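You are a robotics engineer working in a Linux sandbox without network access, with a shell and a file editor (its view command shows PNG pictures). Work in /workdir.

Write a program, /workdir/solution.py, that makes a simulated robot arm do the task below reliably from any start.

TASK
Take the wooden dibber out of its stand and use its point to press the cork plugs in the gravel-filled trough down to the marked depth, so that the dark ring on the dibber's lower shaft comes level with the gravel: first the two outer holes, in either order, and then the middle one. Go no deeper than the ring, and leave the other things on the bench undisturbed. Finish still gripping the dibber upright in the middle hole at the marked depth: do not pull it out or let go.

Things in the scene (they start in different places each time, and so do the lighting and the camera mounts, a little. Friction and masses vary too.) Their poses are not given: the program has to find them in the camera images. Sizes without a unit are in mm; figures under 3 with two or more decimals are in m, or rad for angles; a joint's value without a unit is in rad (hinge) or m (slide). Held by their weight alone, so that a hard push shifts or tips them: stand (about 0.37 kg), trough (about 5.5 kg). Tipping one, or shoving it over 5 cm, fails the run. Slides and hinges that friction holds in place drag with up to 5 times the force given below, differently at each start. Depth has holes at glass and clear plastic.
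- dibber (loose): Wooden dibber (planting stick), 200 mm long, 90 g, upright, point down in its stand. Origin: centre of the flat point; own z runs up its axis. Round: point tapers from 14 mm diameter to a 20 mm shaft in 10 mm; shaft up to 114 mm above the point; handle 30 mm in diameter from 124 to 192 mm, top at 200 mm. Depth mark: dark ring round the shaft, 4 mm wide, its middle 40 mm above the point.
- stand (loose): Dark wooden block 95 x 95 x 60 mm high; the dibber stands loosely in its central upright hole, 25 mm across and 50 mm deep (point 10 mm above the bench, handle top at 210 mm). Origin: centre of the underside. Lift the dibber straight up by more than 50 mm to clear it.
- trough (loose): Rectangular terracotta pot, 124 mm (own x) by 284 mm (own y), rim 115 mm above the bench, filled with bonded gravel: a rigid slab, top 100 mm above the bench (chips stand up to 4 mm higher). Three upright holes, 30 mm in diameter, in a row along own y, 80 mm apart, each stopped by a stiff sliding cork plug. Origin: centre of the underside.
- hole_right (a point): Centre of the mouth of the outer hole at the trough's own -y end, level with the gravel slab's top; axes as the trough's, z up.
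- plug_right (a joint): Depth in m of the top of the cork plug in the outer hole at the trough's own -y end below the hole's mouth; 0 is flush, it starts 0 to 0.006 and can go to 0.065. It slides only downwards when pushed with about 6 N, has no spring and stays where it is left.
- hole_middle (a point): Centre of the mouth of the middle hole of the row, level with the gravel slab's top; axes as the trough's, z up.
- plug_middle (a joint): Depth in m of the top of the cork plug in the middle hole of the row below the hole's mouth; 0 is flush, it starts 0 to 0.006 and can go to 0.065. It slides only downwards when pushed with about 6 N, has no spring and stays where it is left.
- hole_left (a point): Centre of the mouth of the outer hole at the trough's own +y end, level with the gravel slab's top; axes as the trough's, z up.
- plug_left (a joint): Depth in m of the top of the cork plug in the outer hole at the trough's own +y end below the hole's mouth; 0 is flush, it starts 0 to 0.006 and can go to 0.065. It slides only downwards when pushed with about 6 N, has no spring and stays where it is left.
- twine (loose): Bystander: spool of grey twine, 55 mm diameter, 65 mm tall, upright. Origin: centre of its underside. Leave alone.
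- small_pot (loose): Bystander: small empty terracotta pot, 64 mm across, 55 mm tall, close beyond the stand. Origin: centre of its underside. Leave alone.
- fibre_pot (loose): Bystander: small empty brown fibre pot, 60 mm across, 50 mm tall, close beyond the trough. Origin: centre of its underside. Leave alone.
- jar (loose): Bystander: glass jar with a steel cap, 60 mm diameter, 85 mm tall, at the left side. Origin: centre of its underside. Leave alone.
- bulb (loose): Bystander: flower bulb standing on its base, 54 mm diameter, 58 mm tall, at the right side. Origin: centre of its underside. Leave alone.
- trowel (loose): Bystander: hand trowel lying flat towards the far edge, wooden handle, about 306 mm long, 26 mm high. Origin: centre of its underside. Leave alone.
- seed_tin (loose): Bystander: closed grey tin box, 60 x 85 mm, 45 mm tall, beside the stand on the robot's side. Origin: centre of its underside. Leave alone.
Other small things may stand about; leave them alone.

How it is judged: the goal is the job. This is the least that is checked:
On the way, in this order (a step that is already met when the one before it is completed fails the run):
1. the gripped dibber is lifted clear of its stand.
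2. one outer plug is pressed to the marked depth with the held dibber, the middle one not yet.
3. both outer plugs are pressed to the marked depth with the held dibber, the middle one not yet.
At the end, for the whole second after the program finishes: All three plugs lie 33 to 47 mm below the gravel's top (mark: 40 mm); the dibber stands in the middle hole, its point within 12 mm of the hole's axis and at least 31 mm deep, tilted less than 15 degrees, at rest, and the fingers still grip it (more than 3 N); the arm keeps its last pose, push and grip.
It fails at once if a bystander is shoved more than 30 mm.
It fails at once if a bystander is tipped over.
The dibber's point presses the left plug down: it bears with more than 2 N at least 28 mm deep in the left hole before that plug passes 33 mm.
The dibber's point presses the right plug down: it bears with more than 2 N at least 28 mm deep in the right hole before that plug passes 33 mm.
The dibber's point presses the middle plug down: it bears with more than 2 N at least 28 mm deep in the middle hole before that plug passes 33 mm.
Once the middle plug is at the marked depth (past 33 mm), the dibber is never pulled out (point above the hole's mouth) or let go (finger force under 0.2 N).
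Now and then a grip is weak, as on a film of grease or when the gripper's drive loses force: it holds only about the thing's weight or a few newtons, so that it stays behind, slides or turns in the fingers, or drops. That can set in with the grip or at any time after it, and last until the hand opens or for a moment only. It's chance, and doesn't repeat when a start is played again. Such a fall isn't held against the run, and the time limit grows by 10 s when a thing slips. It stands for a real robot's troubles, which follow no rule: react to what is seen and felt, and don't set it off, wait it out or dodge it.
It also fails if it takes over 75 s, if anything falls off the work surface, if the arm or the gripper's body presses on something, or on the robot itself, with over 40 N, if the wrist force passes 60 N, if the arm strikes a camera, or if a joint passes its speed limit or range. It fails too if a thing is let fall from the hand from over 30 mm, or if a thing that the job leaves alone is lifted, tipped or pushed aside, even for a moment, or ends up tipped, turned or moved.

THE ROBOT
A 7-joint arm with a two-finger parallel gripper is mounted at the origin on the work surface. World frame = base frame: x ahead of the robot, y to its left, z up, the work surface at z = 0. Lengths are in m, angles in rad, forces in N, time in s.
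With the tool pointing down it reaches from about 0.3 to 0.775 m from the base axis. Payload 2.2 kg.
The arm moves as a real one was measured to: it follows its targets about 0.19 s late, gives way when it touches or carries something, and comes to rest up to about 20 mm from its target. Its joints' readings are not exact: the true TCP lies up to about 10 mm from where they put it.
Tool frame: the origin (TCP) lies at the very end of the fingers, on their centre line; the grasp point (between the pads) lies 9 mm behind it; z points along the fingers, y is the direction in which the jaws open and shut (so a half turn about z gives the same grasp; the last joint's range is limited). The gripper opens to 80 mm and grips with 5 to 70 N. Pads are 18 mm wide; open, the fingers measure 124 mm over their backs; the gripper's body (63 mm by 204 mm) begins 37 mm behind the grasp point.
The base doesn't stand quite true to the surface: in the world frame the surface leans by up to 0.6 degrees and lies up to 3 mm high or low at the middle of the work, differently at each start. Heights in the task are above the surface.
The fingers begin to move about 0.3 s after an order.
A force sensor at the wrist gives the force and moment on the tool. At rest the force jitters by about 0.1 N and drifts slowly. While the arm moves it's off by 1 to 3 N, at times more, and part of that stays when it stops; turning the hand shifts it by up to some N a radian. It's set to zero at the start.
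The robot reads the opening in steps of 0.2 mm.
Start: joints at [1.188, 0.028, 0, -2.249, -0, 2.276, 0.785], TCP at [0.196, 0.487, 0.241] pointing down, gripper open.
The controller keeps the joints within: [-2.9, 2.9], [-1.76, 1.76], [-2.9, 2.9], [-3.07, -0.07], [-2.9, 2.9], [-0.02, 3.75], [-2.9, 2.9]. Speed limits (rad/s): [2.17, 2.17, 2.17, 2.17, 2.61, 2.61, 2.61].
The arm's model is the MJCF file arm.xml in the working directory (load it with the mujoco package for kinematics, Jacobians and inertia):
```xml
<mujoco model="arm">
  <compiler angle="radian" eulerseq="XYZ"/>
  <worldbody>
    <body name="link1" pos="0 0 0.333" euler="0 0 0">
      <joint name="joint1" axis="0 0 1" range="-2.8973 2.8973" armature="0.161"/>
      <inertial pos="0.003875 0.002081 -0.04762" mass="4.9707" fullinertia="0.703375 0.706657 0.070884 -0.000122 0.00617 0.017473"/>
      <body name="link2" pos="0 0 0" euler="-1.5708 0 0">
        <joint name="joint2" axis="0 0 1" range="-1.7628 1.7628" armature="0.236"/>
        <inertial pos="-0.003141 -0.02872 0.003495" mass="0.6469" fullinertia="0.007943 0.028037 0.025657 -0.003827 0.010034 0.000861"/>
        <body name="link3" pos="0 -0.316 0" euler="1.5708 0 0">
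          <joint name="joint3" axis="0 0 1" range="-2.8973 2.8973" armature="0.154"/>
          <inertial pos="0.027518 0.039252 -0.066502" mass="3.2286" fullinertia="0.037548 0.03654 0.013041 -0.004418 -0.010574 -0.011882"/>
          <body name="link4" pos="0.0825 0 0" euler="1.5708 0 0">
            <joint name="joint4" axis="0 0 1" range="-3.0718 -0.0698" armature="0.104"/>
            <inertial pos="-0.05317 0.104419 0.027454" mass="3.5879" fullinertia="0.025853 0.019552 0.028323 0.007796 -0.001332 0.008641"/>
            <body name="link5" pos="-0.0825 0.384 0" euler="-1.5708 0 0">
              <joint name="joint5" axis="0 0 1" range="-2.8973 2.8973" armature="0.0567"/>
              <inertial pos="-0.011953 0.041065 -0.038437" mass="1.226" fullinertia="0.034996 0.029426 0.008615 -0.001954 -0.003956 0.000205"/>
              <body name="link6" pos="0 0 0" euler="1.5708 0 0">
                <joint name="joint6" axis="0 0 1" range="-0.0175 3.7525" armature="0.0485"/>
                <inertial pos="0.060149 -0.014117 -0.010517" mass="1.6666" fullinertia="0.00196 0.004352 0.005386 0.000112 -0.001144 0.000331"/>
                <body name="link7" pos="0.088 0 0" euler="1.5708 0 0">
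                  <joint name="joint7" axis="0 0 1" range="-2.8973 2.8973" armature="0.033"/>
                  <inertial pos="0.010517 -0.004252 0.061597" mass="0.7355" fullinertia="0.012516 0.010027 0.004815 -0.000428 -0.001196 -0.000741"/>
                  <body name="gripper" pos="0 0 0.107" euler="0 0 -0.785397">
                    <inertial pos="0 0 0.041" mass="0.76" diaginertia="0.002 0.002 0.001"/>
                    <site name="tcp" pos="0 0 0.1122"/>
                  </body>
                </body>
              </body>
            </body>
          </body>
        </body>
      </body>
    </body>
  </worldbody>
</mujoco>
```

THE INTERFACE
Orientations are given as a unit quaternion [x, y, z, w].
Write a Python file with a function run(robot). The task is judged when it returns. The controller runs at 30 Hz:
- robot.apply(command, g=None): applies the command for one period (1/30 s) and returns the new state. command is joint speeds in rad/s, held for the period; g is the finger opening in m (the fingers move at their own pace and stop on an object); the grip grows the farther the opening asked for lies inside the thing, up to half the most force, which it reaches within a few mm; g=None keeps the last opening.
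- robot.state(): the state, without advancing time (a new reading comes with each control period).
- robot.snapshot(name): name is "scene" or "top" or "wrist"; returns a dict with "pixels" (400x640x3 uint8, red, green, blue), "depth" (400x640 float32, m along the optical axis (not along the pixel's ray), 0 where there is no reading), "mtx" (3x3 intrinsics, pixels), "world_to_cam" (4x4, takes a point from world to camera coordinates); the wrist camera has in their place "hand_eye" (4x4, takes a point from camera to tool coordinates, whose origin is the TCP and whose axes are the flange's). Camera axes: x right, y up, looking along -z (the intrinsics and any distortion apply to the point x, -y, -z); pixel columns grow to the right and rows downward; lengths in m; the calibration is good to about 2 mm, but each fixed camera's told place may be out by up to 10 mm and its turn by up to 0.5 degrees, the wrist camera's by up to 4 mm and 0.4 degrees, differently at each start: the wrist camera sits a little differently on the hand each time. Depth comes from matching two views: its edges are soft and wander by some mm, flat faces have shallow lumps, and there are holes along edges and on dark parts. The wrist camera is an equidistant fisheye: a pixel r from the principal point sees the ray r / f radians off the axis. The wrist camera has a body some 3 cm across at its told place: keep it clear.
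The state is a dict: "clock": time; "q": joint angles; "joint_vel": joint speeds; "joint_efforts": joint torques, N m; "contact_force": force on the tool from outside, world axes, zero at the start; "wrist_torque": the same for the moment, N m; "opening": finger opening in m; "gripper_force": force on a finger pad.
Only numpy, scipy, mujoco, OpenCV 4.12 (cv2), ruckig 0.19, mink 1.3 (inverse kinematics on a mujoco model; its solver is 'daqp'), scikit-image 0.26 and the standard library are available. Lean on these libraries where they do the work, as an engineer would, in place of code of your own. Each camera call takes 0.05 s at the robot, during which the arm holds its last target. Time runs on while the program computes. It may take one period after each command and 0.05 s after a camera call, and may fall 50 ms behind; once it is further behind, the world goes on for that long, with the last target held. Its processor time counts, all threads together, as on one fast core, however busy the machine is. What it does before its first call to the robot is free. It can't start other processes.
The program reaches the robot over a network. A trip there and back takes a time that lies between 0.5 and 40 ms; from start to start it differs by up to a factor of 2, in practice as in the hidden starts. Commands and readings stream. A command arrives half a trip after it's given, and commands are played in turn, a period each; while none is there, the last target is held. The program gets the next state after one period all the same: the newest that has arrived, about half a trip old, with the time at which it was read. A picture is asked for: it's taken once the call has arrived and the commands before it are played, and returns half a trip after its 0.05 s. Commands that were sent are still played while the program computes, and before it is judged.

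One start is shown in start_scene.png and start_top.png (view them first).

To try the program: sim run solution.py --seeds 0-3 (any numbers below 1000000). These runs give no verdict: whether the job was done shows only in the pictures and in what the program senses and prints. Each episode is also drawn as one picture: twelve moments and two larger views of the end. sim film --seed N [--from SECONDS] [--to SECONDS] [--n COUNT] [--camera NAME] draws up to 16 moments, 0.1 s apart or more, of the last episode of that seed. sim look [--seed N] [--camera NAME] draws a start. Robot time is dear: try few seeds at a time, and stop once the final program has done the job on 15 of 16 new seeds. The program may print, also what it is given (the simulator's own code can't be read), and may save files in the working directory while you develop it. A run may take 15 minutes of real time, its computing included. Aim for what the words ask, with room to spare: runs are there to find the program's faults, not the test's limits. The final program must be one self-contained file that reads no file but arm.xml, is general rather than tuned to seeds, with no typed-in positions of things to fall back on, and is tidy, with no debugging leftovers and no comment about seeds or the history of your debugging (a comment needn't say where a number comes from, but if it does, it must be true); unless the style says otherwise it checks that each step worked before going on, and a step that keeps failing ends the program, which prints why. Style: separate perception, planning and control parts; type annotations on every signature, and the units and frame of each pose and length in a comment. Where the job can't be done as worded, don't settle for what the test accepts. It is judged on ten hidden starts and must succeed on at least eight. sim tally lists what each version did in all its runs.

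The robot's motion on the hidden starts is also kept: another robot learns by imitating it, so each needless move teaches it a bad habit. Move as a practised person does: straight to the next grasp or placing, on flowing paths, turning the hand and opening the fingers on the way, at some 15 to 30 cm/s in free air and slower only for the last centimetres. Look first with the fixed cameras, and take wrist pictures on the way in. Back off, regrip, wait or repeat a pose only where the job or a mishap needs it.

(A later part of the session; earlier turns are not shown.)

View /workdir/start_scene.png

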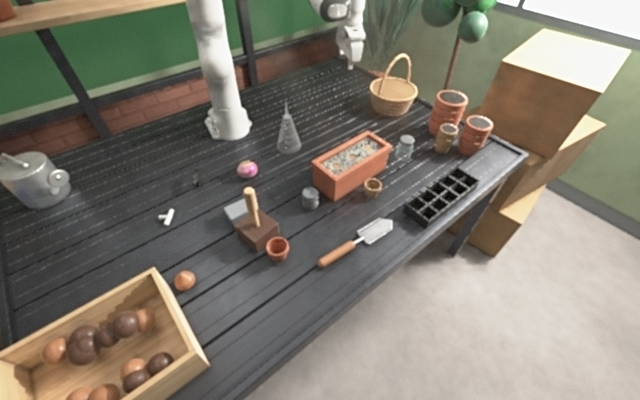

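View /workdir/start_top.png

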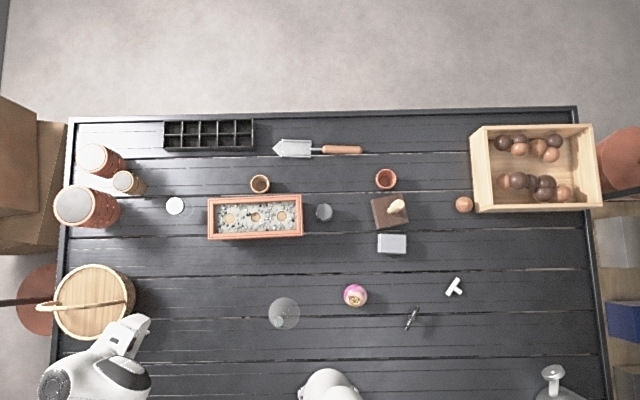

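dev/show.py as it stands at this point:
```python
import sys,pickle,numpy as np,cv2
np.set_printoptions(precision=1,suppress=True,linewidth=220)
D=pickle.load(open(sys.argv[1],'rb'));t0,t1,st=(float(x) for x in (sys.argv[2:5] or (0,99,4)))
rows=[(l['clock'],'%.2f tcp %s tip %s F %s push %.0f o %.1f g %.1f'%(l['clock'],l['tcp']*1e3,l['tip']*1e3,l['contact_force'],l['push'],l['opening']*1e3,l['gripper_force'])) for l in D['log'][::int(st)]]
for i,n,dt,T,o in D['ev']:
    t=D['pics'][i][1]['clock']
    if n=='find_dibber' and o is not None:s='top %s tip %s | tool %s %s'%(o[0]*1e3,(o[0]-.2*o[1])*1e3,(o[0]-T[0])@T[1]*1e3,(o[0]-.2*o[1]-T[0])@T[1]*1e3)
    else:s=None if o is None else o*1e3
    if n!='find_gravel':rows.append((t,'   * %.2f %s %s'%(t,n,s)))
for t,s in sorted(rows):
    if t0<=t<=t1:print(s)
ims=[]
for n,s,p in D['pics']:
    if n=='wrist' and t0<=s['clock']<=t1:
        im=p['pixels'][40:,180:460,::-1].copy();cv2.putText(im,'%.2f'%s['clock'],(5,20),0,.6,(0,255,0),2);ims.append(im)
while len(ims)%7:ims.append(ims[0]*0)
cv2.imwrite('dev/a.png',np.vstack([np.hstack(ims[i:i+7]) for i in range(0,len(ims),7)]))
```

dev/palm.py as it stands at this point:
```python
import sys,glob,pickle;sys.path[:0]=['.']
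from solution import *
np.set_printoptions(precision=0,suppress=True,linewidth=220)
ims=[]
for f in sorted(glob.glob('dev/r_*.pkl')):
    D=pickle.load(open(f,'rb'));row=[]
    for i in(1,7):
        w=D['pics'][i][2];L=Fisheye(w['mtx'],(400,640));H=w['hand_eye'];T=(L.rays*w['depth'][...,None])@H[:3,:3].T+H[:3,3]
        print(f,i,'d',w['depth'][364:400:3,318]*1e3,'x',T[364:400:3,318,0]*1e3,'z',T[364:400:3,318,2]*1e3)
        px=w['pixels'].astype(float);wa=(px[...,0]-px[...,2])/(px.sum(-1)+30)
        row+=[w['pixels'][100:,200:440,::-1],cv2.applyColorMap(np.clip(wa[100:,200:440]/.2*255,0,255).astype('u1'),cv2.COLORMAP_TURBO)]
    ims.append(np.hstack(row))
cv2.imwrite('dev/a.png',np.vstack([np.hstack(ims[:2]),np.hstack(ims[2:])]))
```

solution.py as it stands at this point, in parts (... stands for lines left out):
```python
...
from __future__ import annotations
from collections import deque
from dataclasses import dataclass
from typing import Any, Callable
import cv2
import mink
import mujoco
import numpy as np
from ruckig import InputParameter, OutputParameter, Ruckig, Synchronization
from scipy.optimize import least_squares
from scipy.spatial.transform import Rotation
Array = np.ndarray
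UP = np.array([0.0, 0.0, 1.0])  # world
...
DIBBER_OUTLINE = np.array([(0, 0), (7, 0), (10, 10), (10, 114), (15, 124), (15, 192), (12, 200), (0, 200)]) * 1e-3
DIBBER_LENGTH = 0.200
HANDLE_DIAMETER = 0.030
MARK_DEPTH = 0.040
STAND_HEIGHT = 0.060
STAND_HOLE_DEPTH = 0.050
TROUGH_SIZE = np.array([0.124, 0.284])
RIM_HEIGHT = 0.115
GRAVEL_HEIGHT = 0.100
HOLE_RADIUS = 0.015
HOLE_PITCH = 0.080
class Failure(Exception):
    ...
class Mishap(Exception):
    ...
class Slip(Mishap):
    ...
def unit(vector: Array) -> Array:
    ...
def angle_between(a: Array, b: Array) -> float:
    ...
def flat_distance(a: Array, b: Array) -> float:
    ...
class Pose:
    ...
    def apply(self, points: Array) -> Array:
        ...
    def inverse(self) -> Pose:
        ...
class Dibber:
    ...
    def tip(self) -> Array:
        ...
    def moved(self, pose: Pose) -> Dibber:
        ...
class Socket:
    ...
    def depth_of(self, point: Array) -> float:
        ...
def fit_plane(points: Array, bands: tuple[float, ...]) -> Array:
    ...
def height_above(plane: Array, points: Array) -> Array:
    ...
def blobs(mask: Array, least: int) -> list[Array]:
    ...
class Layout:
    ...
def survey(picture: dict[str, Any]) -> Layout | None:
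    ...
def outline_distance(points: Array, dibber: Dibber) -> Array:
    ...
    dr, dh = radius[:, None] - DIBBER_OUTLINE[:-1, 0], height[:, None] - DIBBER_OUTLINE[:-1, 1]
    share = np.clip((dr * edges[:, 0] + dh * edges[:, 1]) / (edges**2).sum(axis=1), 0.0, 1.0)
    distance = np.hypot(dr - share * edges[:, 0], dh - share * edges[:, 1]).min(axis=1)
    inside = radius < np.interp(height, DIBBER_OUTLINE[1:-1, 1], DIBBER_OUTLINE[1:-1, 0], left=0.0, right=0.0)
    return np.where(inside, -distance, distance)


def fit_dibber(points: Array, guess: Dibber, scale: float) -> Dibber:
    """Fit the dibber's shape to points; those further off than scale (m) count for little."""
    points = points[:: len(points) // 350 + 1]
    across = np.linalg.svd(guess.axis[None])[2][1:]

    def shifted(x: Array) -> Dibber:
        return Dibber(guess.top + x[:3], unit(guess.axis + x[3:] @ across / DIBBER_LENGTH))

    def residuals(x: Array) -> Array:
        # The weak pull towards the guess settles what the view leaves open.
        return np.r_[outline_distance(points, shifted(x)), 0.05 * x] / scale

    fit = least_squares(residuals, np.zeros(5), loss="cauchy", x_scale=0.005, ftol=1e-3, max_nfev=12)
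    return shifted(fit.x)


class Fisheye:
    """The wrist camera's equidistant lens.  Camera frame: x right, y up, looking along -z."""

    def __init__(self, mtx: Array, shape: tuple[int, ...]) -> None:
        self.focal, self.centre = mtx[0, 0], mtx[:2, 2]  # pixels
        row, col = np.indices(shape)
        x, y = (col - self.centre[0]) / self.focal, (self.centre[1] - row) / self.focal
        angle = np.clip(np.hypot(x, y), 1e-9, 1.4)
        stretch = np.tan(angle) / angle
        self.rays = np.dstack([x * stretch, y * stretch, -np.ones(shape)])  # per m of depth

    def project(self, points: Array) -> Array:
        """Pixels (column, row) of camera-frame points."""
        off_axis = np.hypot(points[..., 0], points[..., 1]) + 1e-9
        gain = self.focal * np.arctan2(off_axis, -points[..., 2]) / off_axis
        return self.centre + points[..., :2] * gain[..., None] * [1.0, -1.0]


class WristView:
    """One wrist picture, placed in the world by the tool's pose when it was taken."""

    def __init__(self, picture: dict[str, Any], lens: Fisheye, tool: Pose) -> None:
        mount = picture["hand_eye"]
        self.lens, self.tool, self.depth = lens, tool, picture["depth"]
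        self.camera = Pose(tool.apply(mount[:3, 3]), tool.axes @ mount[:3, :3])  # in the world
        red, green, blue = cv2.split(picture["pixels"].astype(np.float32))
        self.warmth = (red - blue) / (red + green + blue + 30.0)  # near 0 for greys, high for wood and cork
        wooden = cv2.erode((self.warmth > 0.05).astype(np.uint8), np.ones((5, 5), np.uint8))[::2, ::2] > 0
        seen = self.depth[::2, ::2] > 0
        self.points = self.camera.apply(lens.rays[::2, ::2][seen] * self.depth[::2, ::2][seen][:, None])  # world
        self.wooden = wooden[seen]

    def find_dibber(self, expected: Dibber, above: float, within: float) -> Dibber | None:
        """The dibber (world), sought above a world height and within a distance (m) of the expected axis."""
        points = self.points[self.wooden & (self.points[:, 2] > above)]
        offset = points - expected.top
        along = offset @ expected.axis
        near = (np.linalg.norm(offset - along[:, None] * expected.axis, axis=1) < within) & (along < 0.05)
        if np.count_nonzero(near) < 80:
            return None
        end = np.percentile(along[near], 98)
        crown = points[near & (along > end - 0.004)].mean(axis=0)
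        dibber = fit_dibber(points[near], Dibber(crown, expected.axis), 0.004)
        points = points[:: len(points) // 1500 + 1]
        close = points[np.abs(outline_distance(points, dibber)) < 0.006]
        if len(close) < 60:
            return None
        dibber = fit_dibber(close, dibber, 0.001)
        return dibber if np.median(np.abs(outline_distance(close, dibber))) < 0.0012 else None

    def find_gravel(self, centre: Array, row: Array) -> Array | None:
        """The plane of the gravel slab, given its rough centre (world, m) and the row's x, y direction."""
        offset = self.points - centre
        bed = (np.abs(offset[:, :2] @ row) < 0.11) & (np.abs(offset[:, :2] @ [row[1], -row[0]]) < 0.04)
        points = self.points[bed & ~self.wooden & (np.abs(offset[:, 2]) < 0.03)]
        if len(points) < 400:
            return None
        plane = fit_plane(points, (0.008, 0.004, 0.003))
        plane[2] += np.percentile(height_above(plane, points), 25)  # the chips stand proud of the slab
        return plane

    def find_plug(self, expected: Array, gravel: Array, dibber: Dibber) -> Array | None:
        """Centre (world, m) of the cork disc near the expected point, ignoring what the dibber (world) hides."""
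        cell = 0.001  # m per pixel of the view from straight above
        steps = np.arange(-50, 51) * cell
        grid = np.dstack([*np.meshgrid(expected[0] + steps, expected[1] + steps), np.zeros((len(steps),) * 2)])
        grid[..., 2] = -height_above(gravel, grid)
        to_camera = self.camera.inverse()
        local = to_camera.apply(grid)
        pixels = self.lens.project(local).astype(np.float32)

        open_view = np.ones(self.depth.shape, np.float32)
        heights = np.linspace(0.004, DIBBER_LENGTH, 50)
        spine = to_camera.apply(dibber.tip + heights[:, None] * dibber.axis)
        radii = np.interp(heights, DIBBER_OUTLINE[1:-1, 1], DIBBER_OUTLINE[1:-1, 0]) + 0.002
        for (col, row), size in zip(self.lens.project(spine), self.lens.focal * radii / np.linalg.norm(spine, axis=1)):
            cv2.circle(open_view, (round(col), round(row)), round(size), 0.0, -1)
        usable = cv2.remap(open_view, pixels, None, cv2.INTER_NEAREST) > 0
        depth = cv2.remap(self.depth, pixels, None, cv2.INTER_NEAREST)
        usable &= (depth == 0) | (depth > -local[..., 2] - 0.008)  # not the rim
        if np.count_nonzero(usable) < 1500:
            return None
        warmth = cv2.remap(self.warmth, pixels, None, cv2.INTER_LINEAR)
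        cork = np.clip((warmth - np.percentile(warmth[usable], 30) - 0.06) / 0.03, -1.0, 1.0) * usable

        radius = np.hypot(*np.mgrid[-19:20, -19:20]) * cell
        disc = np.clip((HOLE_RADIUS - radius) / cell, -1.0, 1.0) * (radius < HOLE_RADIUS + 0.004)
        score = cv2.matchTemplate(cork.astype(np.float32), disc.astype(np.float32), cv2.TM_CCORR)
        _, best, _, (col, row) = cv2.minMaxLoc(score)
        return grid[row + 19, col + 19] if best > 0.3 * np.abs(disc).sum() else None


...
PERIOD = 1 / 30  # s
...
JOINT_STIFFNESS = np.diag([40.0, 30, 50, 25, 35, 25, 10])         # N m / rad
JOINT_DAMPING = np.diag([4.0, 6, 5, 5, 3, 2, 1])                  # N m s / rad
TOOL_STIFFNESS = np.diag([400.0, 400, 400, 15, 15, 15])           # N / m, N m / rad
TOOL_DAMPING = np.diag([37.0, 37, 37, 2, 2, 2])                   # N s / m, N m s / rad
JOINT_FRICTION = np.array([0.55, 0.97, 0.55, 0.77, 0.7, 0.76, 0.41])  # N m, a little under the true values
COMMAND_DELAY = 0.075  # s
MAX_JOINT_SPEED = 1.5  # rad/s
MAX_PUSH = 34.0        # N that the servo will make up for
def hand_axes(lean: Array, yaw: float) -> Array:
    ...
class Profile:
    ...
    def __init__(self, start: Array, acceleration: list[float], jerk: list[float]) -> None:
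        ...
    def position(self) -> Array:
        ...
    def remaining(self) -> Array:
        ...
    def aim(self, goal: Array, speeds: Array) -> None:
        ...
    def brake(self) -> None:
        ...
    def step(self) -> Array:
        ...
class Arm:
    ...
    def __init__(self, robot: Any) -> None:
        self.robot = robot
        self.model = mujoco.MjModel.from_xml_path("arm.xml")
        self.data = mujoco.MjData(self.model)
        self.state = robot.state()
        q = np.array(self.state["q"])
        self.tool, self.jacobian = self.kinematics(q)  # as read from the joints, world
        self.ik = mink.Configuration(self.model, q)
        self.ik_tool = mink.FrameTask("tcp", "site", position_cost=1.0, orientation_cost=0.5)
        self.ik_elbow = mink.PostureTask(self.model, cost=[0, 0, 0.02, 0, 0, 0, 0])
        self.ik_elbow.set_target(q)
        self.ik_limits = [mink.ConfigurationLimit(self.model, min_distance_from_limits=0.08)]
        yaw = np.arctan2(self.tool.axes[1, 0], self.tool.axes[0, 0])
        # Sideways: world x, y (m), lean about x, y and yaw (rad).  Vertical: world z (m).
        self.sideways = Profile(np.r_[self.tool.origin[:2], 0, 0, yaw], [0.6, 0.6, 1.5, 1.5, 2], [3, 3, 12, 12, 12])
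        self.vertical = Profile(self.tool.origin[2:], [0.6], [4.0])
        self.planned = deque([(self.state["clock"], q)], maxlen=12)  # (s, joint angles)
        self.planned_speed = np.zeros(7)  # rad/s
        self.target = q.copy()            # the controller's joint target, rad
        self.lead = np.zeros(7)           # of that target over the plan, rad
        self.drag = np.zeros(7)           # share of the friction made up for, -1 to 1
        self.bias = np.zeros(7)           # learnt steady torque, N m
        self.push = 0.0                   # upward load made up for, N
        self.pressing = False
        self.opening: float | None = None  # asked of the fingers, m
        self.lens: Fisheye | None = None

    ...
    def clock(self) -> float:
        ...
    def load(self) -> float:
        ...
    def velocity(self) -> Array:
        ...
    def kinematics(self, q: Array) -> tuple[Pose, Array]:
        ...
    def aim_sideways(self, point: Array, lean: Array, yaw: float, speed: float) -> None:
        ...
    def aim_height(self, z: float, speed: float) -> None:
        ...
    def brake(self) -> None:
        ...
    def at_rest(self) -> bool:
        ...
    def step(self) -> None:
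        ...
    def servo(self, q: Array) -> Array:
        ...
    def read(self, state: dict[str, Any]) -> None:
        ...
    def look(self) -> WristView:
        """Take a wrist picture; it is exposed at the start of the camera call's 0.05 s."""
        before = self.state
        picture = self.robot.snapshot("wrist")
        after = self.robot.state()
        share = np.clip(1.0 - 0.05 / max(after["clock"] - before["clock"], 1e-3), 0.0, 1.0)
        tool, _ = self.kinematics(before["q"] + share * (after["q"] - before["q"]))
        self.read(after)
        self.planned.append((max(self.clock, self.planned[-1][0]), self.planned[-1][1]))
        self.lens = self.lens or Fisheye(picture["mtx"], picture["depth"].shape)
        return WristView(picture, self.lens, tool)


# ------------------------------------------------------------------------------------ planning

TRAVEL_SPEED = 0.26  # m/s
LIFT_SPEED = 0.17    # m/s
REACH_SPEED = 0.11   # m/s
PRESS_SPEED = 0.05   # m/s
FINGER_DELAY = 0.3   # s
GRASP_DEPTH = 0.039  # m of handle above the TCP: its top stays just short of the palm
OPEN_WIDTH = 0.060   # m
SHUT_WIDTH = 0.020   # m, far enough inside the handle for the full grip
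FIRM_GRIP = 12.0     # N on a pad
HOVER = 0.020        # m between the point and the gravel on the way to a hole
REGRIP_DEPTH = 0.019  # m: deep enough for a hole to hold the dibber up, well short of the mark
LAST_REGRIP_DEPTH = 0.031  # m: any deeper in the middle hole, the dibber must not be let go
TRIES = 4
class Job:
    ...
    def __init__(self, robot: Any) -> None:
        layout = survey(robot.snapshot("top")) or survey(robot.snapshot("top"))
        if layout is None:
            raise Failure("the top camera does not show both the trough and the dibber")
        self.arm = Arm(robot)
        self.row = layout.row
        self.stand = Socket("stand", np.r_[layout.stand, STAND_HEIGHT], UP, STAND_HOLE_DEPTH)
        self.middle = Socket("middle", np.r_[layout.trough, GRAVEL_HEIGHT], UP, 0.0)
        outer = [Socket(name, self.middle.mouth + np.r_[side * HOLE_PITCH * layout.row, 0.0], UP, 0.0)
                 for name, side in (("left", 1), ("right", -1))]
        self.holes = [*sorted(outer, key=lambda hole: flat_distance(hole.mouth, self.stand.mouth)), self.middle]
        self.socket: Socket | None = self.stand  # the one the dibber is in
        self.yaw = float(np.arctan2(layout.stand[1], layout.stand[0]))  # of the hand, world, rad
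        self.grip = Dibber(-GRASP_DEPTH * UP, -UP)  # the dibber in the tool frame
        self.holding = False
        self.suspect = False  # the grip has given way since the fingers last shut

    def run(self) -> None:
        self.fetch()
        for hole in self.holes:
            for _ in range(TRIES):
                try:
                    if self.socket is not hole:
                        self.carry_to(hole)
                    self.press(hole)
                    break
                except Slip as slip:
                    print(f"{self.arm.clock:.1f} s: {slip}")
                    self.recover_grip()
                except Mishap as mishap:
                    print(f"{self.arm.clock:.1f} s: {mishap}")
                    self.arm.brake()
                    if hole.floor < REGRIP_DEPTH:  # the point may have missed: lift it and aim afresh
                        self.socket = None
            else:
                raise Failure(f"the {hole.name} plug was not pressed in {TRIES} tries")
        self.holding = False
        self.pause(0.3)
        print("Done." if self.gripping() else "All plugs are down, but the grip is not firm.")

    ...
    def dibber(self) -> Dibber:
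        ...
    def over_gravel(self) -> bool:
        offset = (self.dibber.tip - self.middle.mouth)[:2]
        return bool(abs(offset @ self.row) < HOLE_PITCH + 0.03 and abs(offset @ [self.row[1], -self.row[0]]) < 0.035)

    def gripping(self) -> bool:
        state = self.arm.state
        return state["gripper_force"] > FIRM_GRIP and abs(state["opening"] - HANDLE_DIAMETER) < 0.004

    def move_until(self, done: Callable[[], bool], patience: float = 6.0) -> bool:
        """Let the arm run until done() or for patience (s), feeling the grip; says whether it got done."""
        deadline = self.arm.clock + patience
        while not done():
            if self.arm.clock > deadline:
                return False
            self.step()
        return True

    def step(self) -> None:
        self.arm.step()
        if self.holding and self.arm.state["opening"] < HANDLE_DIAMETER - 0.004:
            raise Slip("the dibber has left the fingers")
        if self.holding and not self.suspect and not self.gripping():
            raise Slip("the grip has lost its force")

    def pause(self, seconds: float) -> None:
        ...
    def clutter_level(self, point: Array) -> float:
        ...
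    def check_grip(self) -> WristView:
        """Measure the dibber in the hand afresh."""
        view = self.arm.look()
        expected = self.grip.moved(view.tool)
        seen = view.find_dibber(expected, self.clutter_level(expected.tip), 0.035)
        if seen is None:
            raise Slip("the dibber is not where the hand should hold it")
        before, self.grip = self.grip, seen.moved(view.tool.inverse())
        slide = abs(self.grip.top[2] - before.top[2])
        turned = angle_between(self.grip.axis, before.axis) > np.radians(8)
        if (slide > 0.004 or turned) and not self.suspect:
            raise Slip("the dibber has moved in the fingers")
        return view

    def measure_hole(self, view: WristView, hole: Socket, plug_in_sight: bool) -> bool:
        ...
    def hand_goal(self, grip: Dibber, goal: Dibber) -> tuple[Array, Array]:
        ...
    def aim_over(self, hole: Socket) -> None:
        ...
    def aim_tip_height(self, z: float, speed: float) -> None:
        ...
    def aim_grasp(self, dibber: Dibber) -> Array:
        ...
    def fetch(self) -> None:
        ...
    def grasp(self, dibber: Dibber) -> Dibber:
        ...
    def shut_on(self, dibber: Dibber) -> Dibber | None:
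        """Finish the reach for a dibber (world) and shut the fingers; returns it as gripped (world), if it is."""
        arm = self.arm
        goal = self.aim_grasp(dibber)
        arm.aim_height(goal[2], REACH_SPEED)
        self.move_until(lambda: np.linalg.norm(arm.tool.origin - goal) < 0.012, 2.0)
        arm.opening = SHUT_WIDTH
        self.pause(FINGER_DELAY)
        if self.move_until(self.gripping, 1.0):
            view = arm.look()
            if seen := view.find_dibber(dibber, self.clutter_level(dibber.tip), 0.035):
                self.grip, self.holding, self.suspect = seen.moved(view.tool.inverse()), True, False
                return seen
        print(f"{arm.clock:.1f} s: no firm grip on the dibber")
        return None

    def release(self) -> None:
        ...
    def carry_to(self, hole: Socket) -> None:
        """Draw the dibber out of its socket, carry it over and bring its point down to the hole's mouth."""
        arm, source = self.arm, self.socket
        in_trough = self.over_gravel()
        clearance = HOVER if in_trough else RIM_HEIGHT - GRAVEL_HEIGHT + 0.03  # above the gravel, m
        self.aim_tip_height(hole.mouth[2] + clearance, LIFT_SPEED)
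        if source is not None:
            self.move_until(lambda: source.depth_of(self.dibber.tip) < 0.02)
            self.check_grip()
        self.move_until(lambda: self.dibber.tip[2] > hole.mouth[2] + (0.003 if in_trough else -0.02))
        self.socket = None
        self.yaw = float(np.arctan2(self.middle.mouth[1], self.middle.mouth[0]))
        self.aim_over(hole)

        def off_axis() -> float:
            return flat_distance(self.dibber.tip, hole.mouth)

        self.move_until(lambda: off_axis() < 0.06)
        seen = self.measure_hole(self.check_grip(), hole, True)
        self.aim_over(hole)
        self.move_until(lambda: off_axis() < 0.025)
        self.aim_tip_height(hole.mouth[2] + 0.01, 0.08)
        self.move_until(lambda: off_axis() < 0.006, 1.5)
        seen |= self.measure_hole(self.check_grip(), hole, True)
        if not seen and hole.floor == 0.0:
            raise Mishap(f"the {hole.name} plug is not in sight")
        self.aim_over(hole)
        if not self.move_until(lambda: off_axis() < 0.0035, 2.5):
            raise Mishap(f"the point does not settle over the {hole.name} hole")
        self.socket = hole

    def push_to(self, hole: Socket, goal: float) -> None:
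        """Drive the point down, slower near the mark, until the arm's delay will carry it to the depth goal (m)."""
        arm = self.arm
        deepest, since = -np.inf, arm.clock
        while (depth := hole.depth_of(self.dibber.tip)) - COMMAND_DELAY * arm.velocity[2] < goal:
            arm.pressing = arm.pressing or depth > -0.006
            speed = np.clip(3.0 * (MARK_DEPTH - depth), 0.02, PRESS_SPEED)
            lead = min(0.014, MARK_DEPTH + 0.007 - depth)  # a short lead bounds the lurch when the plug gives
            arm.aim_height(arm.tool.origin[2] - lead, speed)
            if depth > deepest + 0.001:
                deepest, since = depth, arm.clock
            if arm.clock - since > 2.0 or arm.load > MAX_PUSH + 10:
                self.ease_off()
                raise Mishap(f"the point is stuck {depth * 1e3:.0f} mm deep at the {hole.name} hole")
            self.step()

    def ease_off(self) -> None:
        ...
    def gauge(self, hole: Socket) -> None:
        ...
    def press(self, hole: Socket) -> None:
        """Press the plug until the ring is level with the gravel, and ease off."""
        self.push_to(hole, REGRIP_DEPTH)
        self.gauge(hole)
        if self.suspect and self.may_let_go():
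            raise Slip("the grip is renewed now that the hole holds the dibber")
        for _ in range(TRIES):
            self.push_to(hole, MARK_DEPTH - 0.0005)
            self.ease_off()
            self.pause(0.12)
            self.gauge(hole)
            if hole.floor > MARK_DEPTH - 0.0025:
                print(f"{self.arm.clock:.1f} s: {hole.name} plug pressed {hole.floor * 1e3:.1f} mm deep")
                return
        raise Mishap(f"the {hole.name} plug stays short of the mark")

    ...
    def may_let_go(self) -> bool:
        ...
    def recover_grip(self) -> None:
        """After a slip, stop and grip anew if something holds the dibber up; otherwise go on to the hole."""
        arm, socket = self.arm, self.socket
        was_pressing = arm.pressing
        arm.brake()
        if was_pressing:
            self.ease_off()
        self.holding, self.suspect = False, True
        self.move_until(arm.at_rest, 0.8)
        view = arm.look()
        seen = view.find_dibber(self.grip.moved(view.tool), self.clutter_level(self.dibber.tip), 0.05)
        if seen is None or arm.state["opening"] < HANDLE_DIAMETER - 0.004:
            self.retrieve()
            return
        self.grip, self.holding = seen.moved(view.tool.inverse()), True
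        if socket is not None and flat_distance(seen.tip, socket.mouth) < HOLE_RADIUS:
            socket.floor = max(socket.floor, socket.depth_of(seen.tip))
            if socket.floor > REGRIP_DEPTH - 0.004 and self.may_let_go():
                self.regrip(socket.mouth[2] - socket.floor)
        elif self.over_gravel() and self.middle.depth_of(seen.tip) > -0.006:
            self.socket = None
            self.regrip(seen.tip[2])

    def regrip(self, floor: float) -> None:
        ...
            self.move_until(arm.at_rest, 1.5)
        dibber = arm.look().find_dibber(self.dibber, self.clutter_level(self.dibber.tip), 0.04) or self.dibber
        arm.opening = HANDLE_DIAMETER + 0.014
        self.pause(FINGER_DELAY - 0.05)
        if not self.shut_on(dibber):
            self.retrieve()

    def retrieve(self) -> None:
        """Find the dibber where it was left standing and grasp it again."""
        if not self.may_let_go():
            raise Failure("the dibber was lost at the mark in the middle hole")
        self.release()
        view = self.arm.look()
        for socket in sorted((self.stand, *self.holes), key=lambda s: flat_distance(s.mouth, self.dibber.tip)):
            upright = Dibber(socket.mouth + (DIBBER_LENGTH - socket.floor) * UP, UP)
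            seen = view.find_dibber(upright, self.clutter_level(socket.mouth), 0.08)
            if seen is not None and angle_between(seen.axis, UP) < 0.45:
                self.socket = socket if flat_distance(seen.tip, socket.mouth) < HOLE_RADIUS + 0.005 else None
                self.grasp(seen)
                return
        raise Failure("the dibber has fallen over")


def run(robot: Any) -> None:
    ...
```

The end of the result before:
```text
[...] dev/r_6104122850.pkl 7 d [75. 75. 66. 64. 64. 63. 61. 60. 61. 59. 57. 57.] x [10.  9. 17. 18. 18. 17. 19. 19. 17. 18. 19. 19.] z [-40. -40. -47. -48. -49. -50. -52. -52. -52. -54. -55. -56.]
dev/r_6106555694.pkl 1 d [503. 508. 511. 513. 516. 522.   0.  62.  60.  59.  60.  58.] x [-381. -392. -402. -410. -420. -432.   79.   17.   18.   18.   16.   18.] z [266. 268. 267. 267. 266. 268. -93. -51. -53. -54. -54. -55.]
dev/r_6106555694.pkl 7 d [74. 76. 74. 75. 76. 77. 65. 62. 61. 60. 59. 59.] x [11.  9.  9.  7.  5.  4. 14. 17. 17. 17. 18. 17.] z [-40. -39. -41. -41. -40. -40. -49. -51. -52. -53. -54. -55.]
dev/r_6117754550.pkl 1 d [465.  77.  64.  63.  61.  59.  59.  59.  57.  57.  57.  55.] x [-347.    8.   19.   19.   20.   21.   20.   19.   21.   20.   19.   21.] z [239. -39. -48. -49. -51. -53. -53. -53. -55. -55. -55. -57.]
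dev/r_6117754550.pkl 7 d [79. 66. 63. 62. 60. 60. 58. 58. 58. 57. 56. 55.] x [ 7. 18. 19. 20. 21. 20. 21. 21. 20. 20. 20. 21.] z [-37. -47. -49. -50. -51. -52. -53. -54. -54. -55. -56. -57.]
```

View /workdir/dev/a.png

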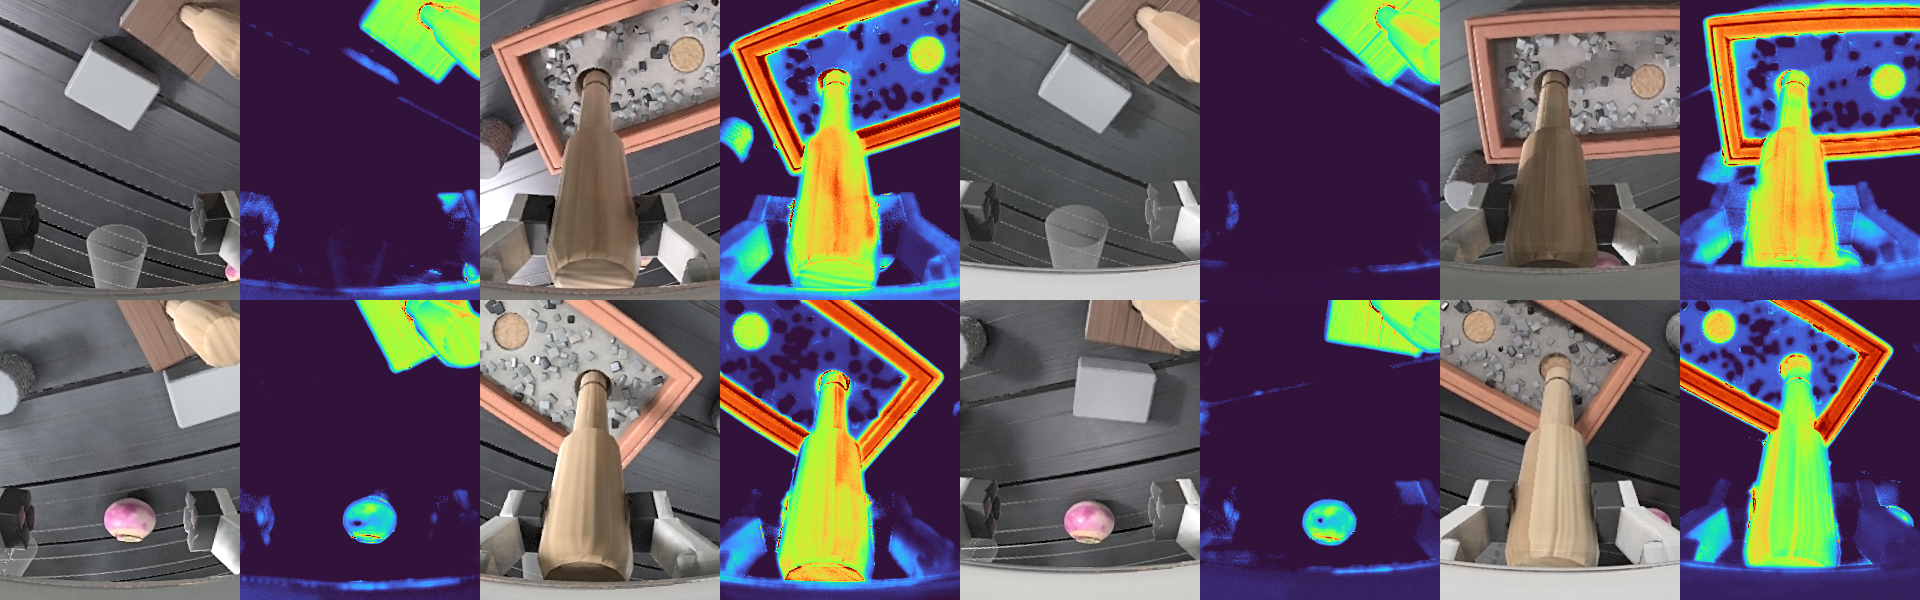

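```bash
cd /workdir; head -7 dev/ed1.py > dev/edlib.py; cat dev/edlib.py - > dev/ed2.py <<'E'
between("class Fisheye:","    def project(",'''class WristCamera:
    """The wrist camera's fisheye lens and its view of the palm.  Frame: x right, y up, looking along -z."""

    def __init__(self, picture: dict[str, Any]) -> None:
        """The picture must show an empty hand."""
        depth = picture["depth"]
        self.focal, self.centre = picture["mtx"][0, 0], picture["mtx"][:2, 2]  # pixels
        row, col = np.indices(depth.shape)
        x, y = (col - self.centre[0]) / self.focal, (self.centre[1] - row) / self.focal
        angle = np.clip(np.hypot(x, y), 1e-9, 1.4)
        stretch = np.tan(angle) / angle
        self.rays = np.dstack([x * stretch, y * stretch, -np.ones(depth.shape)])  # per m of depth
        palm = (depth > 0) & (depth < 0.072) & (y < -0.3)
        self.past_palm = cv2.dilate(palm.astype(np.uint8), np.ones((7, 7), np.uint8)) == 0

''')
between("    def __init__(self, picture: dict[str, Any], lens","    def find_dibber",'''    def __init__(self, picture: dict[str, Any], lens: WristCamera, tool: Pose, opening: float) -> None:
        mount = Pose(picture["hand_eye"][:3, 3], picture["hand_eye"][:3, :3])  # camera in the tool frame
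        self.lens, self.tool, self.depth = lens, tool, picture["depth"]
        self.camera = Pose(tool.apply(mount.origin), tool.axes @ mount.axes)  # in the world
        red, green, blue = cv2.split(picture["pixels"].astype(np.float32))
        self.warmth = (red - blue) / (red + green + blue + 30.0)  # near 0 for greys, over 0.07 for wood and cork
        wooden = cv2.erode((self.warmth > 0.035).astype(np.uint8), np.ones((5, 5), np.uint8)) > 0
        rows, cols = 2 * np.array(np.nonzero(((self.depth > 0) & lens.past_palm)[::2, ::2]))
        in_tool = mount.apply(lens.rays[rows, cols] * self.depth[rows, cols, None])
        finger = (in_tool[:, 2] < 0.008) & (np.abs(in_tool[:, 0]) < 0.02) & (np.abs(in_tool[:, 1]) > opening / 2 + 0.003)
        self.points = tool.apply(in_tool)  # world
        self.point_warmth = self.warmth[rows, cols]
        self.wooden = wooden[rows, cols] & ~finger

''')
rep("""        points = self.points[bed & ~self.wooden & (np.abs(offset[:, 2]) < 0.03)]
        if len(points) < 400:
            return None
""","""        bed &= np.abs(offset[:, 2]) < 0.03
        if np.count_nonzero(bed) < 500:
            return None
        points = self.points[bed & (self.point_warmth < np.median(self.point_warmth[bed]) + 0.04)]  # no cork or wood
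""")
rep("30) - 0.06) / 0.03","30) - 0.055) / 0.025")
rep("        self.lens: Fisheye | None = None\n","        self.lens: WristCamera | None = None\n")
rep("""Fisheye(picture["mtx"], picture["depth"].shape)
        return WristView(picture, self.lens, tool)""","""WristCamera(picture)
        return WristView(picture, self.lens, tool, before["opening"])""")
rep("GRASP_DEPTH = 0.039","GRASP_DEPTH = 0.038")
rep("TRIES = 4","STOP_TIME = 0.13     # s for which a plug slides on after the order to ease off\nTRIES = 5")
rep("""        self.holding = False
        self.suspect = False  # the grip has given way since the fingers last shut
""","""        self.first_grip = self.grip              # the same when the fingers last shut
        self.holding = False
""")
rep("""        self.arm.step()
        if self.holding and""","""        was_gripping = self.gripping()
        self.arm.step()
        if self.holding and""")
rep("self.holding and not self.suspect and not self.gripping()","self.holding and was_gripping and not self.gripping()")
rep("""        if (slide > 0.004 or turned) and not self.suspect:""","        if slide > 0.003 or turned:")
rep("""                self.grip, self.holding, self.suspect = seen.moved(view.tool.inverse()), True, False
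""","""                self.grip = self.first_grip = seen.moved(view.tool.inverse())
                self.holding = True
""")
rep("    def move_until(",'''    def grip_is_sound(self, allowed_slide: float) -> bool:
        """Whether the grip is firm, and the dibber neither turned nor slid by more than so many m in it."""
        slide = abs(self.grip.top[2] - self.first_grip.top[2])
        return self.gripping() and slide < allowed_slide and angle_between(self.grip.axis, -UP) < np.radians(10)

    def move_until(''')
rep("""            self.move_until(lambda: source.depth_of(self.dibber.tip) < 0.02)
""","""            self.move_until(lambda: source.depth_of(self.dibber.tip) < source.floor - 0.012)
""")
rep("- COMMAND_DELAY * arm.velocity[2] < goal","- STOP_TIME * arm.velocity[2] < goal")
rep("until the arm's delay will carry it","until it would come to rest at")
rep("rest at to the depth","rest at the depth")
rep("""        self.push_to(hole, REGRIP_DEPTH)
        self.gauge(hole)
        if self.suspect and self.may_let_go():
""","""        self.aim_over(hole)
        self.push_to(hole, REGRIP_DEPTH + 0.003)
        self.gauge(hole)
        if not self.grip_is_sound(0.012) and self.may_let_go():
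""")
rep("self.push_to(hole, MARK_DEPTH - 0.0005)","self.push_to(hole, MARK_DEPTH - 0.001)")
rep("hole.floor > MARK_DEPTH - 0.0025","hole.floor > MARK_DEPTH - 0.003")
rep("        self.holding, self.suspect = False, True\n","        self.holding = False\n")
between("        if socket is not None and flat_distance(seen.tip","    def retrieve",'''        if self.grip_is_sound(0.003):
            return
        if socket is not None and flat_distance(seen.tip, socket.mouth) < HOLE_RADIUS + 0.005:
            socket.floor = max(socket.floor, socket.depth_of(seen.tip))
            if socket.floor > REGRIP_DEPTH - 0.005 and self.may_let_go():
                self.set_down(socket)
                self.regrip()
        elif self.over_gravel() and self.middle.depth_of(seen.tip) > -0.006:  # it has slid down onto the gravel
            self.socket = None
            self.regrip()

    def set_down(self, socket: Socket) -> None:
        """Lower the held dibber until its point rests in the socket."""
        self.holding = False
        if socket.depth_of(self.dibber.tip) < socket.floor - 0.004:
            self.aim_over(socket)
            self.move_until(lambda: flat_distance(self.dibber.tip, socket.mouth) < 0.004, 1.0)
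            self.aim_tip_height(socket.mouth[2] - socket.floor + 0.002, PRESS_SPEED)
            self.move_until(lambda: self.arm.at_rest() or self.arm.load > 4.0, 3.0)
            self.ease_off()

    def regrip(self) -> None:
        """With the point resting on something, open the fingers briefly and shut them on the usual place."""
        arm = self.arm
        self.holding = False
        dibber = arm.look().find_dibber(self.dibber, self.clutter_level(self.dibber.tip), 0.04) or self.dibber
        arm.opening = HANDLE_DIAMETER + 0.014
        self.pause(FINGER_DELAY - 0.05)
        if not self.shut_on(dibber):
            self.retrieve()

''')
open('solution.py','w').write(s)
E
python dev/ed2.py; cat > dev/replay.py <<'E'
import sys,glob,pickle,time;sys.path[:0]=['.']
from solution import *
np.set_printoptions(precision=1,suppress=True,linewidth=220)
for f in sorted(glob.glob('dev/r_*.pkl')):
    D=pickle.load(open(f,'rb'));L=WristCamera(D['pics'][1][2]);out=[];last=None
    for i,n,dt,T,o in D['ev']:
        if n!='find_dibber':continue
        T=Pose(*T);v=WristView(D['pics'][i][2],L,T,D['pics'][i][1]['opening']);e=Dibber(*o) if o else Dibber(-.038*UP,-UP).moved(T)
        tilt=Rotation.from_rotvec(np.random.normal(size=3)*.08).apply(e.axis)
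        d=v.find_dibber(Dibber(e.top+np.random.normal(size=3)*.005,tilt),.135,.04)
        out.append(-1 if d is None else np.linalg.norm(d.tip-e.tip)*1e3)
    print(f,np.array(out))
E
python dev/replay.py
```

```text
dev/r_6099424935.pkl [1.1 1.3 0.8 0.2 0.5 0.5 2.7 1.9 0.2 0.2 1.6 1.1 1.  1.1 1.1 1.1 1.2]
dev/r_6104122850.pkl [0.8 0.2 0.8 0.3 0.3 0.2 0.5 0.1 0.5 0.3 0.5 0.3 0.6 0.3 0.7 0.4 0.5 0.7]
dev/r_6106555694.pkl [ 1.3 39.   1.1  0.6  0.5  0.2  0.3  0.5  0.4  0.4  0.4  0.3  0.3  0.3  0.2  0.3  0.2  0.2]
dev/r_6117754550.pkl [3.  1.4 0.9 0.9 0.9 0.6 0.3 0.3 0.3 0.5 0.3 0.5 0.2 0.2 0.4 0.4 0.3 0.4 0.5 0.3 0.2 0.3 1.1]
```

```bash
cd /workdir; cat > dev/replay.py <<'E'
import sys,glob,pickle,time;sys.path[:0]=['.']
from solution import *
np.set_printoptions(precision=1,suppress=True,linewidth=220)
for sd in(.03,.15):
  for f in sorted(glob.glob('dev/r_*.pkl'))[-8:]:
    D=pickle.load(open(f,'rb'));L=WristCamera(D['pics'][1][2]);out=[];ts=[]
    for i,n,dt,T,o in D['ev']:
        if n!='find_dibber' or o is None:continue
        T=Pose(*T);v=WristView(D['pics'][i][2],L,T,D['pics'][i][1]['opening']);e=Dibber(*o);w=[]
        for k in range(8):
            tilt=Rotation.from_rotvec(np.random.normal(size=3)*sd).apply(e.axis);t=time.time()
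            d=v.find_dibber(Dibber(e.top+np.random.normal(size=3)*.006,tilt),.09 if i<5 else .135,.05);ts.append(time.time()-t)
            w.append(999 if d is None else np.linalg.norm(d.tip-e.tip)*1e3)
        out.append(max(w))
    print(sd,np.array(out),np.percentile(ts,[50,100])*1e3)
E
python dev/replay.py
```

```text
0.03 [0.5 0.4 0.2 0.3 0.5 0.5 0.2 0.2] [13.5 19.1]
0.03 [1.  0.4 0.4 0.2 0.3 0.2 0.5 0.1 0.5 0.4 0.5 0.3 0.6 0.3 0.7 0.4 0.5 0.7] [11.9 14.9]
0.03 [ 0.4 41.1  0.2  0.5  0.5  0.2  0.3  0.5  0.4  0.4  0.4  0.3  0.3  0.3  0.2  0.3  0.2  0.2] [11.6 25.2]
0.03 [1.9 0.3 0.7 0.3 0.9 0.6 0.3 0.3 0.3 0.5 0.3 0.5 0.1 0.2 0.4 0.4 0.3 0.4 0.5 0.3 0.2 0.3 0.6] [10.8 23.5]
0.15 [0.5 0.5 0.2 0.3 0.5 0.5 0.2 0.2] [14.3 19. ]
0.15 [  1.    0.4 999.  999.  999.    0.2 999.  999.    0.5 999.  999.  999.  999.    0.3 999.  999.  999.  999. ] [13.9 42.5]
0.15 [  0.4 999.  999.  999.    0.5 999.    0.3 999.    0.4 999.    0.4 999.    0.3   0.3   0.2 999.    0.2   0.2] [13.7 27.7]
0.15 [  1.9   0.3 999.  999.  999.  999.  999.    0.3   0.3 999.    0.3   0.5 999.    0.2 999.    0.4   0.3   0.4   0.5 999.    0.2   0.3   1.1] [13.3 25. ]
```

```bash
cd /workdir; python dev/show.py dev/r_6106555694.pkl 2.5 6 4
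```

View /workdir/dev/a.png

```text
2.54 tcp [441.3  21.3 262.7] tip [439.7  21.2 101.7] F [0.1 0.1 0.2] push 0 o 60.1 g 0.0
2.67 tcp [458.1  -9.2 262.8] tip [456.8  -9.2 101.8] F [-1.  -0.6  1.1] push 0 o 60.1 g 0.0
2.81 tcp [475.3 -39.7 262.9] tip [474.6 -39.7 101.9] F [-0.3 -0.7 -1.1] push 0 o 60.1 g 0.0
2.94 tcp [492.4 -70.2 263.1] tip [491.9 -70.2 102.1] F [-0.7 -1.3  0.2] push 0 o 60.1 g 0.0
3.08 tcp [ 508.9 -100.6  263.5] tip [ 508.1 -100.5  102.5] F [ 1.3 -0.8 -1.5] push 0 o 60.1 g 0.0
3.21 tcp [ 525.3 -131.2  263.8] tip [ 524.3 -131.   102.8] F [ 0.7 -2.  -0.3] push 0 o 60.1 g 0.0
   * 3.27 find_dibber top [ 570.5 -205.   218.6] tip [ 574.5 -207.1   18.6] | tool [52.8 54.4 44.9] [ 58.4  55.8 244.8]
3.40 tcp [ 547.2 -172.3  263.3] tip [ 546.2 -172.   102.3] F [-0.7 -1.6  0.8] push 0 o 60.1 g 0.0
3.53 tcp [ 557.5 -189.8  262.4] tip [ 557.5 -189.9  101.4] F [ 0.4 -0.5  0.6] push 0 o 60.1 g 0.0
3.67 tcp [ 566.  -201.4  262.7] tip [ 567.2 -202.3  101.7] F [-0.1 -0.9  0.1] push 0 o 60.1 g 0.0
3.80 tcp [ 571.1 -205.6  257.3] tip [ 573.5 -207.1   96.4] F [ 0.2 -0.5  0.7] push 0 o 60.1 g 0.0
3.93 tcp [ 572.1 -205.9  243.6] tip [ 575.4 -207.7   82.7] F [-0.4 -2.   0.9] push 0 o 60.1 g 0.0
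   * 4.10 find_dibber top [ 568.3 -204.9  216.1] tip [ 571.1 -208.5   16.2] | tool [-3.4  0.3  9.1] [ -4.    2.  209.1]
4.13 tcp [ 571.3 -205.6  219.2] tip [ 574.4 -207.3   58.3] F [-1.2 -1.8 -0.3] push 0 o 60.1 g 0.0
4.27 tcp [ 571.  -205.5  205.6] tip [ 573.8 -207.1   44.6] F [ 0.2 -0.6 -0.5] push 0 o 60.1 g 0.0
4.40 tcp [ 570.  -205.8  195.4] tip [ 572.4 -208.2   34.4] F [ 0.2 -1.3  0. ] push 0 o 60.1 g 0.0
4.53 tcp [ 568.6 -206.1  184.2] tip [ 570.7 -209.2   23.2] F [-0.6 -0.4 -0.5] push 0 o 60.1 g 0.0
4.67 tcp [ 568.7 -206.   177.2] tip [ 570.8 -209.2   16.3] F [-0.2 -0.5 -0.5] push 0 o 60.1 g 0.0
4.80 tcp [ 568.6 -206.2  176.9] tip [ 570.7 -209.4   15.9] F [-0.3 -0.4  0.7] push 0 o 59.3 g 0.0
4.93 tcp [ 568.5 -206.4  176.9] tip [ 570.7 -209.6   15.9] F [-0.3 -0.7  0.3] push 0 o 48.3 g 0.0
5.07 tcp [ 568.5 -206.4  176.9] tip [ 570.6 -209.6   15.9] F [-0.4 -0.5 -0. ] push 0 o 35.1 g 0.0
   * 5.19 find_dibber top [ 568.1 -204.4  217. ] tip [ 571.1 -206.5   17. ] | tool [ -0.3  -1.1 -40.1] [ -0.5  -3.  159.9]
5.26 tcp [ 568.5 -206.3  176.9] tip [ 571.2 -206.4   17. ] F [-0.2 -0.4  0.7] push 0 o 29.2 g 35.0
5.39 tcp [ 568.6 -206.4  176.9] tip [ 571.2 -206.4   17. ] F [-0.2 -0.5 -1.2] push 0 o 29.2 g 35.0
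5.53 tcp [ 569.1 -206.6  179.9] tip [ 572.2 -206.8   20.1] F [-0.4  0.2 -1.6] push 0 o 29.2 g 35.0
5.66 tcp [ 569.7 -206.8  194.8] tip [ 572.7 -207.    34.9] F [-0.2 -0.9 -3. ] push 0 o 29.2 g 35.0
   * 5.79 find_dibber top [ 569.5 -205.1  256.4] tip [ 573.6 -207.1   56.5] | tool [ -0.4  -1.1 -40.2] [ -0.1  -3.2 159.8]
5.86 tcp [ 570.1 -207.1  232.3] tip [ 573.6 -207.2   72.5] F [-0.9 -0.3  1.4] push 0 o 29.2 g 35.0
5.99 tcp [ 569.6 -207.   252. ] tip [ 573.6 -207.3   92.2] F [-0.6 -1.  -1.1] push 0 o 29.2 g 35.0
```

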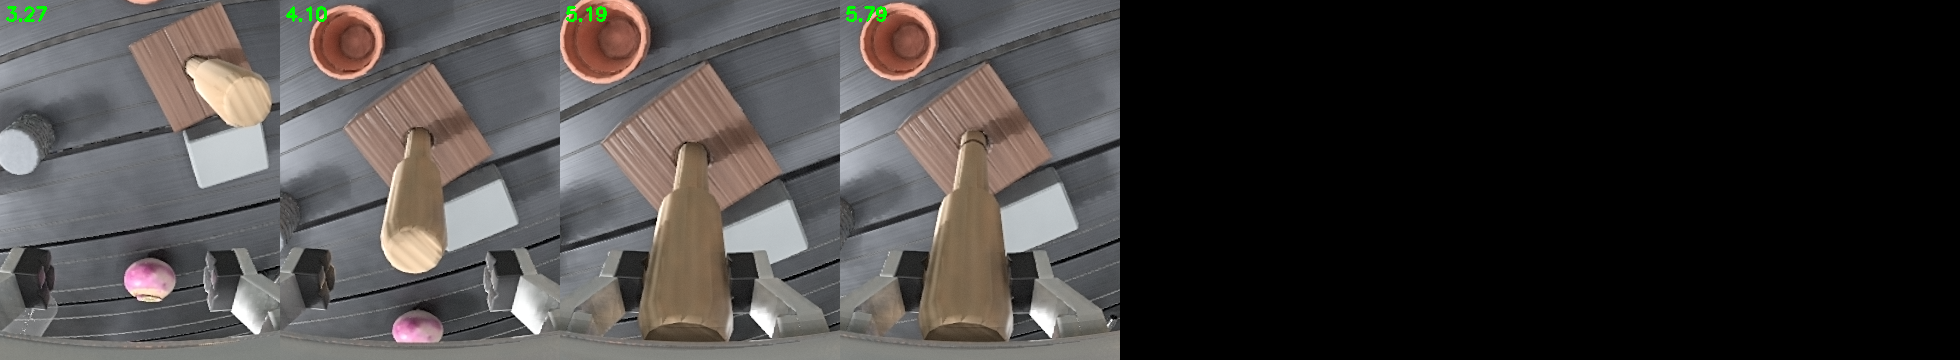

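```bash
cd /workdir; cat dev/edlib.py - > dev/ed3.py <<'E'
rep("""        rows, cols = 2 * np.array(np.nonzero(((self.depth > 0) & lens.past_palm)[::2, ::2]))
""","""        self.sampled = ((self.depth > 0) & lens.past_palm)[::2, ::2]  # every other pixel gives a point
        rows, cols = 2 * np.array(np.nonzero(self.sampled))
""")
between("""        points = self.points[self.wooden & (self.points[:, 2] > above)]""","        close = points[",'''        offset = self.points - expected.top
        along = offset @ expected.axis
        near = ((offset**2).sum(axis=1) - along**2 < within**2) & (along < 0.05)
        mask = np.zeros_like(self.sampled)
        mask[self.sampled] = near & self.wooden & (self.points[:, 2] > above)
        patches = blobs(mask, 80)
        if not patches:
            return None
        points = self.points[max(patches, key=np.count_nonzero)[self.sampled]]
        dibber = fit_dibber(points, guess_dibber(points, self.camera.origin, expected.axis), 0.004)
''')
rep("def fit_dibber(",'''def guess_dibber(points: Array, eye: Array, axis: Array) -> Dibber:
    """A starting pose for the fit, from surface points seen from eye and a rough axis, all in one frame."""
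    middle = points.mean(axis=0)
    along = (points - middle) @ axis
    slope = (points - middle - np.outer(along, axis)).T @ along / (along @ along + len(along) * 0.01**2)
    axis = unit(axis + slope)
    away = unit(np.cross(axis, np.cross(middle - eye, axis)))  # the axis lies behind the visible side
    return Dibber(middle + 0.008 * away + np.percentile((points - middle) @ axis, 98) * axis, axis)


def fit_dibber(''')
open('solution.py','w').write(s)
E
python dev/ed3.py; python dev/replay.py
```

```text
0.03 [0.4 0.4 0.3 0.3 0.2 0.5 0.2 0.2] [22.3 27.8]
0.03 [0.4 0.5 0.5 0.5 0.3 1.1 0.5 0.3 0.7 0.3 0.4 0.2 0.4 0.1 0.3 0.7 0.8 0.5] [13.4 28.3]
0.03 [0.4 0.2 0.3 0.5 0.6 0.3 0.3 0.4 0.4 0.  0.4 0.3 0.1 0.3 0.1 0.2 0.2 0.3] [13.7 14.6]
0.03 [1.  0.3 0.4 0.3 0.6 0.1 0.1 0.4 0.3 0.4 0.5 0.7 0.1 0.1 0.1 0.4 0.2 0.3 0.4 0.3 0.2 0.7 0.8] [13.  14.8]
0.15 [0.9 1.  0.5 0.3 0.4 0.6 0.2 0.8] [18.9 27.6]
0.15 [0.8 0.5 0.5 0.5 0.5 1.1 0.5 0.3 1.  0.6 0.6 0.3 0.4 0.9 0.5 0.7 0.8 0.5] [13.5 23.6]
0.15 [0.9 0.3 0.8 0.6 0.6 0.7 0.7 0.4 0.4 0.3 0.4 0.4 0.1 0.4 0.2 0.4 0.2 0.3] [13.2 15.6]
0.15 [1.  0.3 0.4 0.3 0.6 0.4 0.4 0.4 0.4 0.4 0.8 0.7 0.9 0.2 0.5 0.7 0.7 0.5 0.4 0.5 0.3 0.7 1. ] [13.1 15. ]
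```

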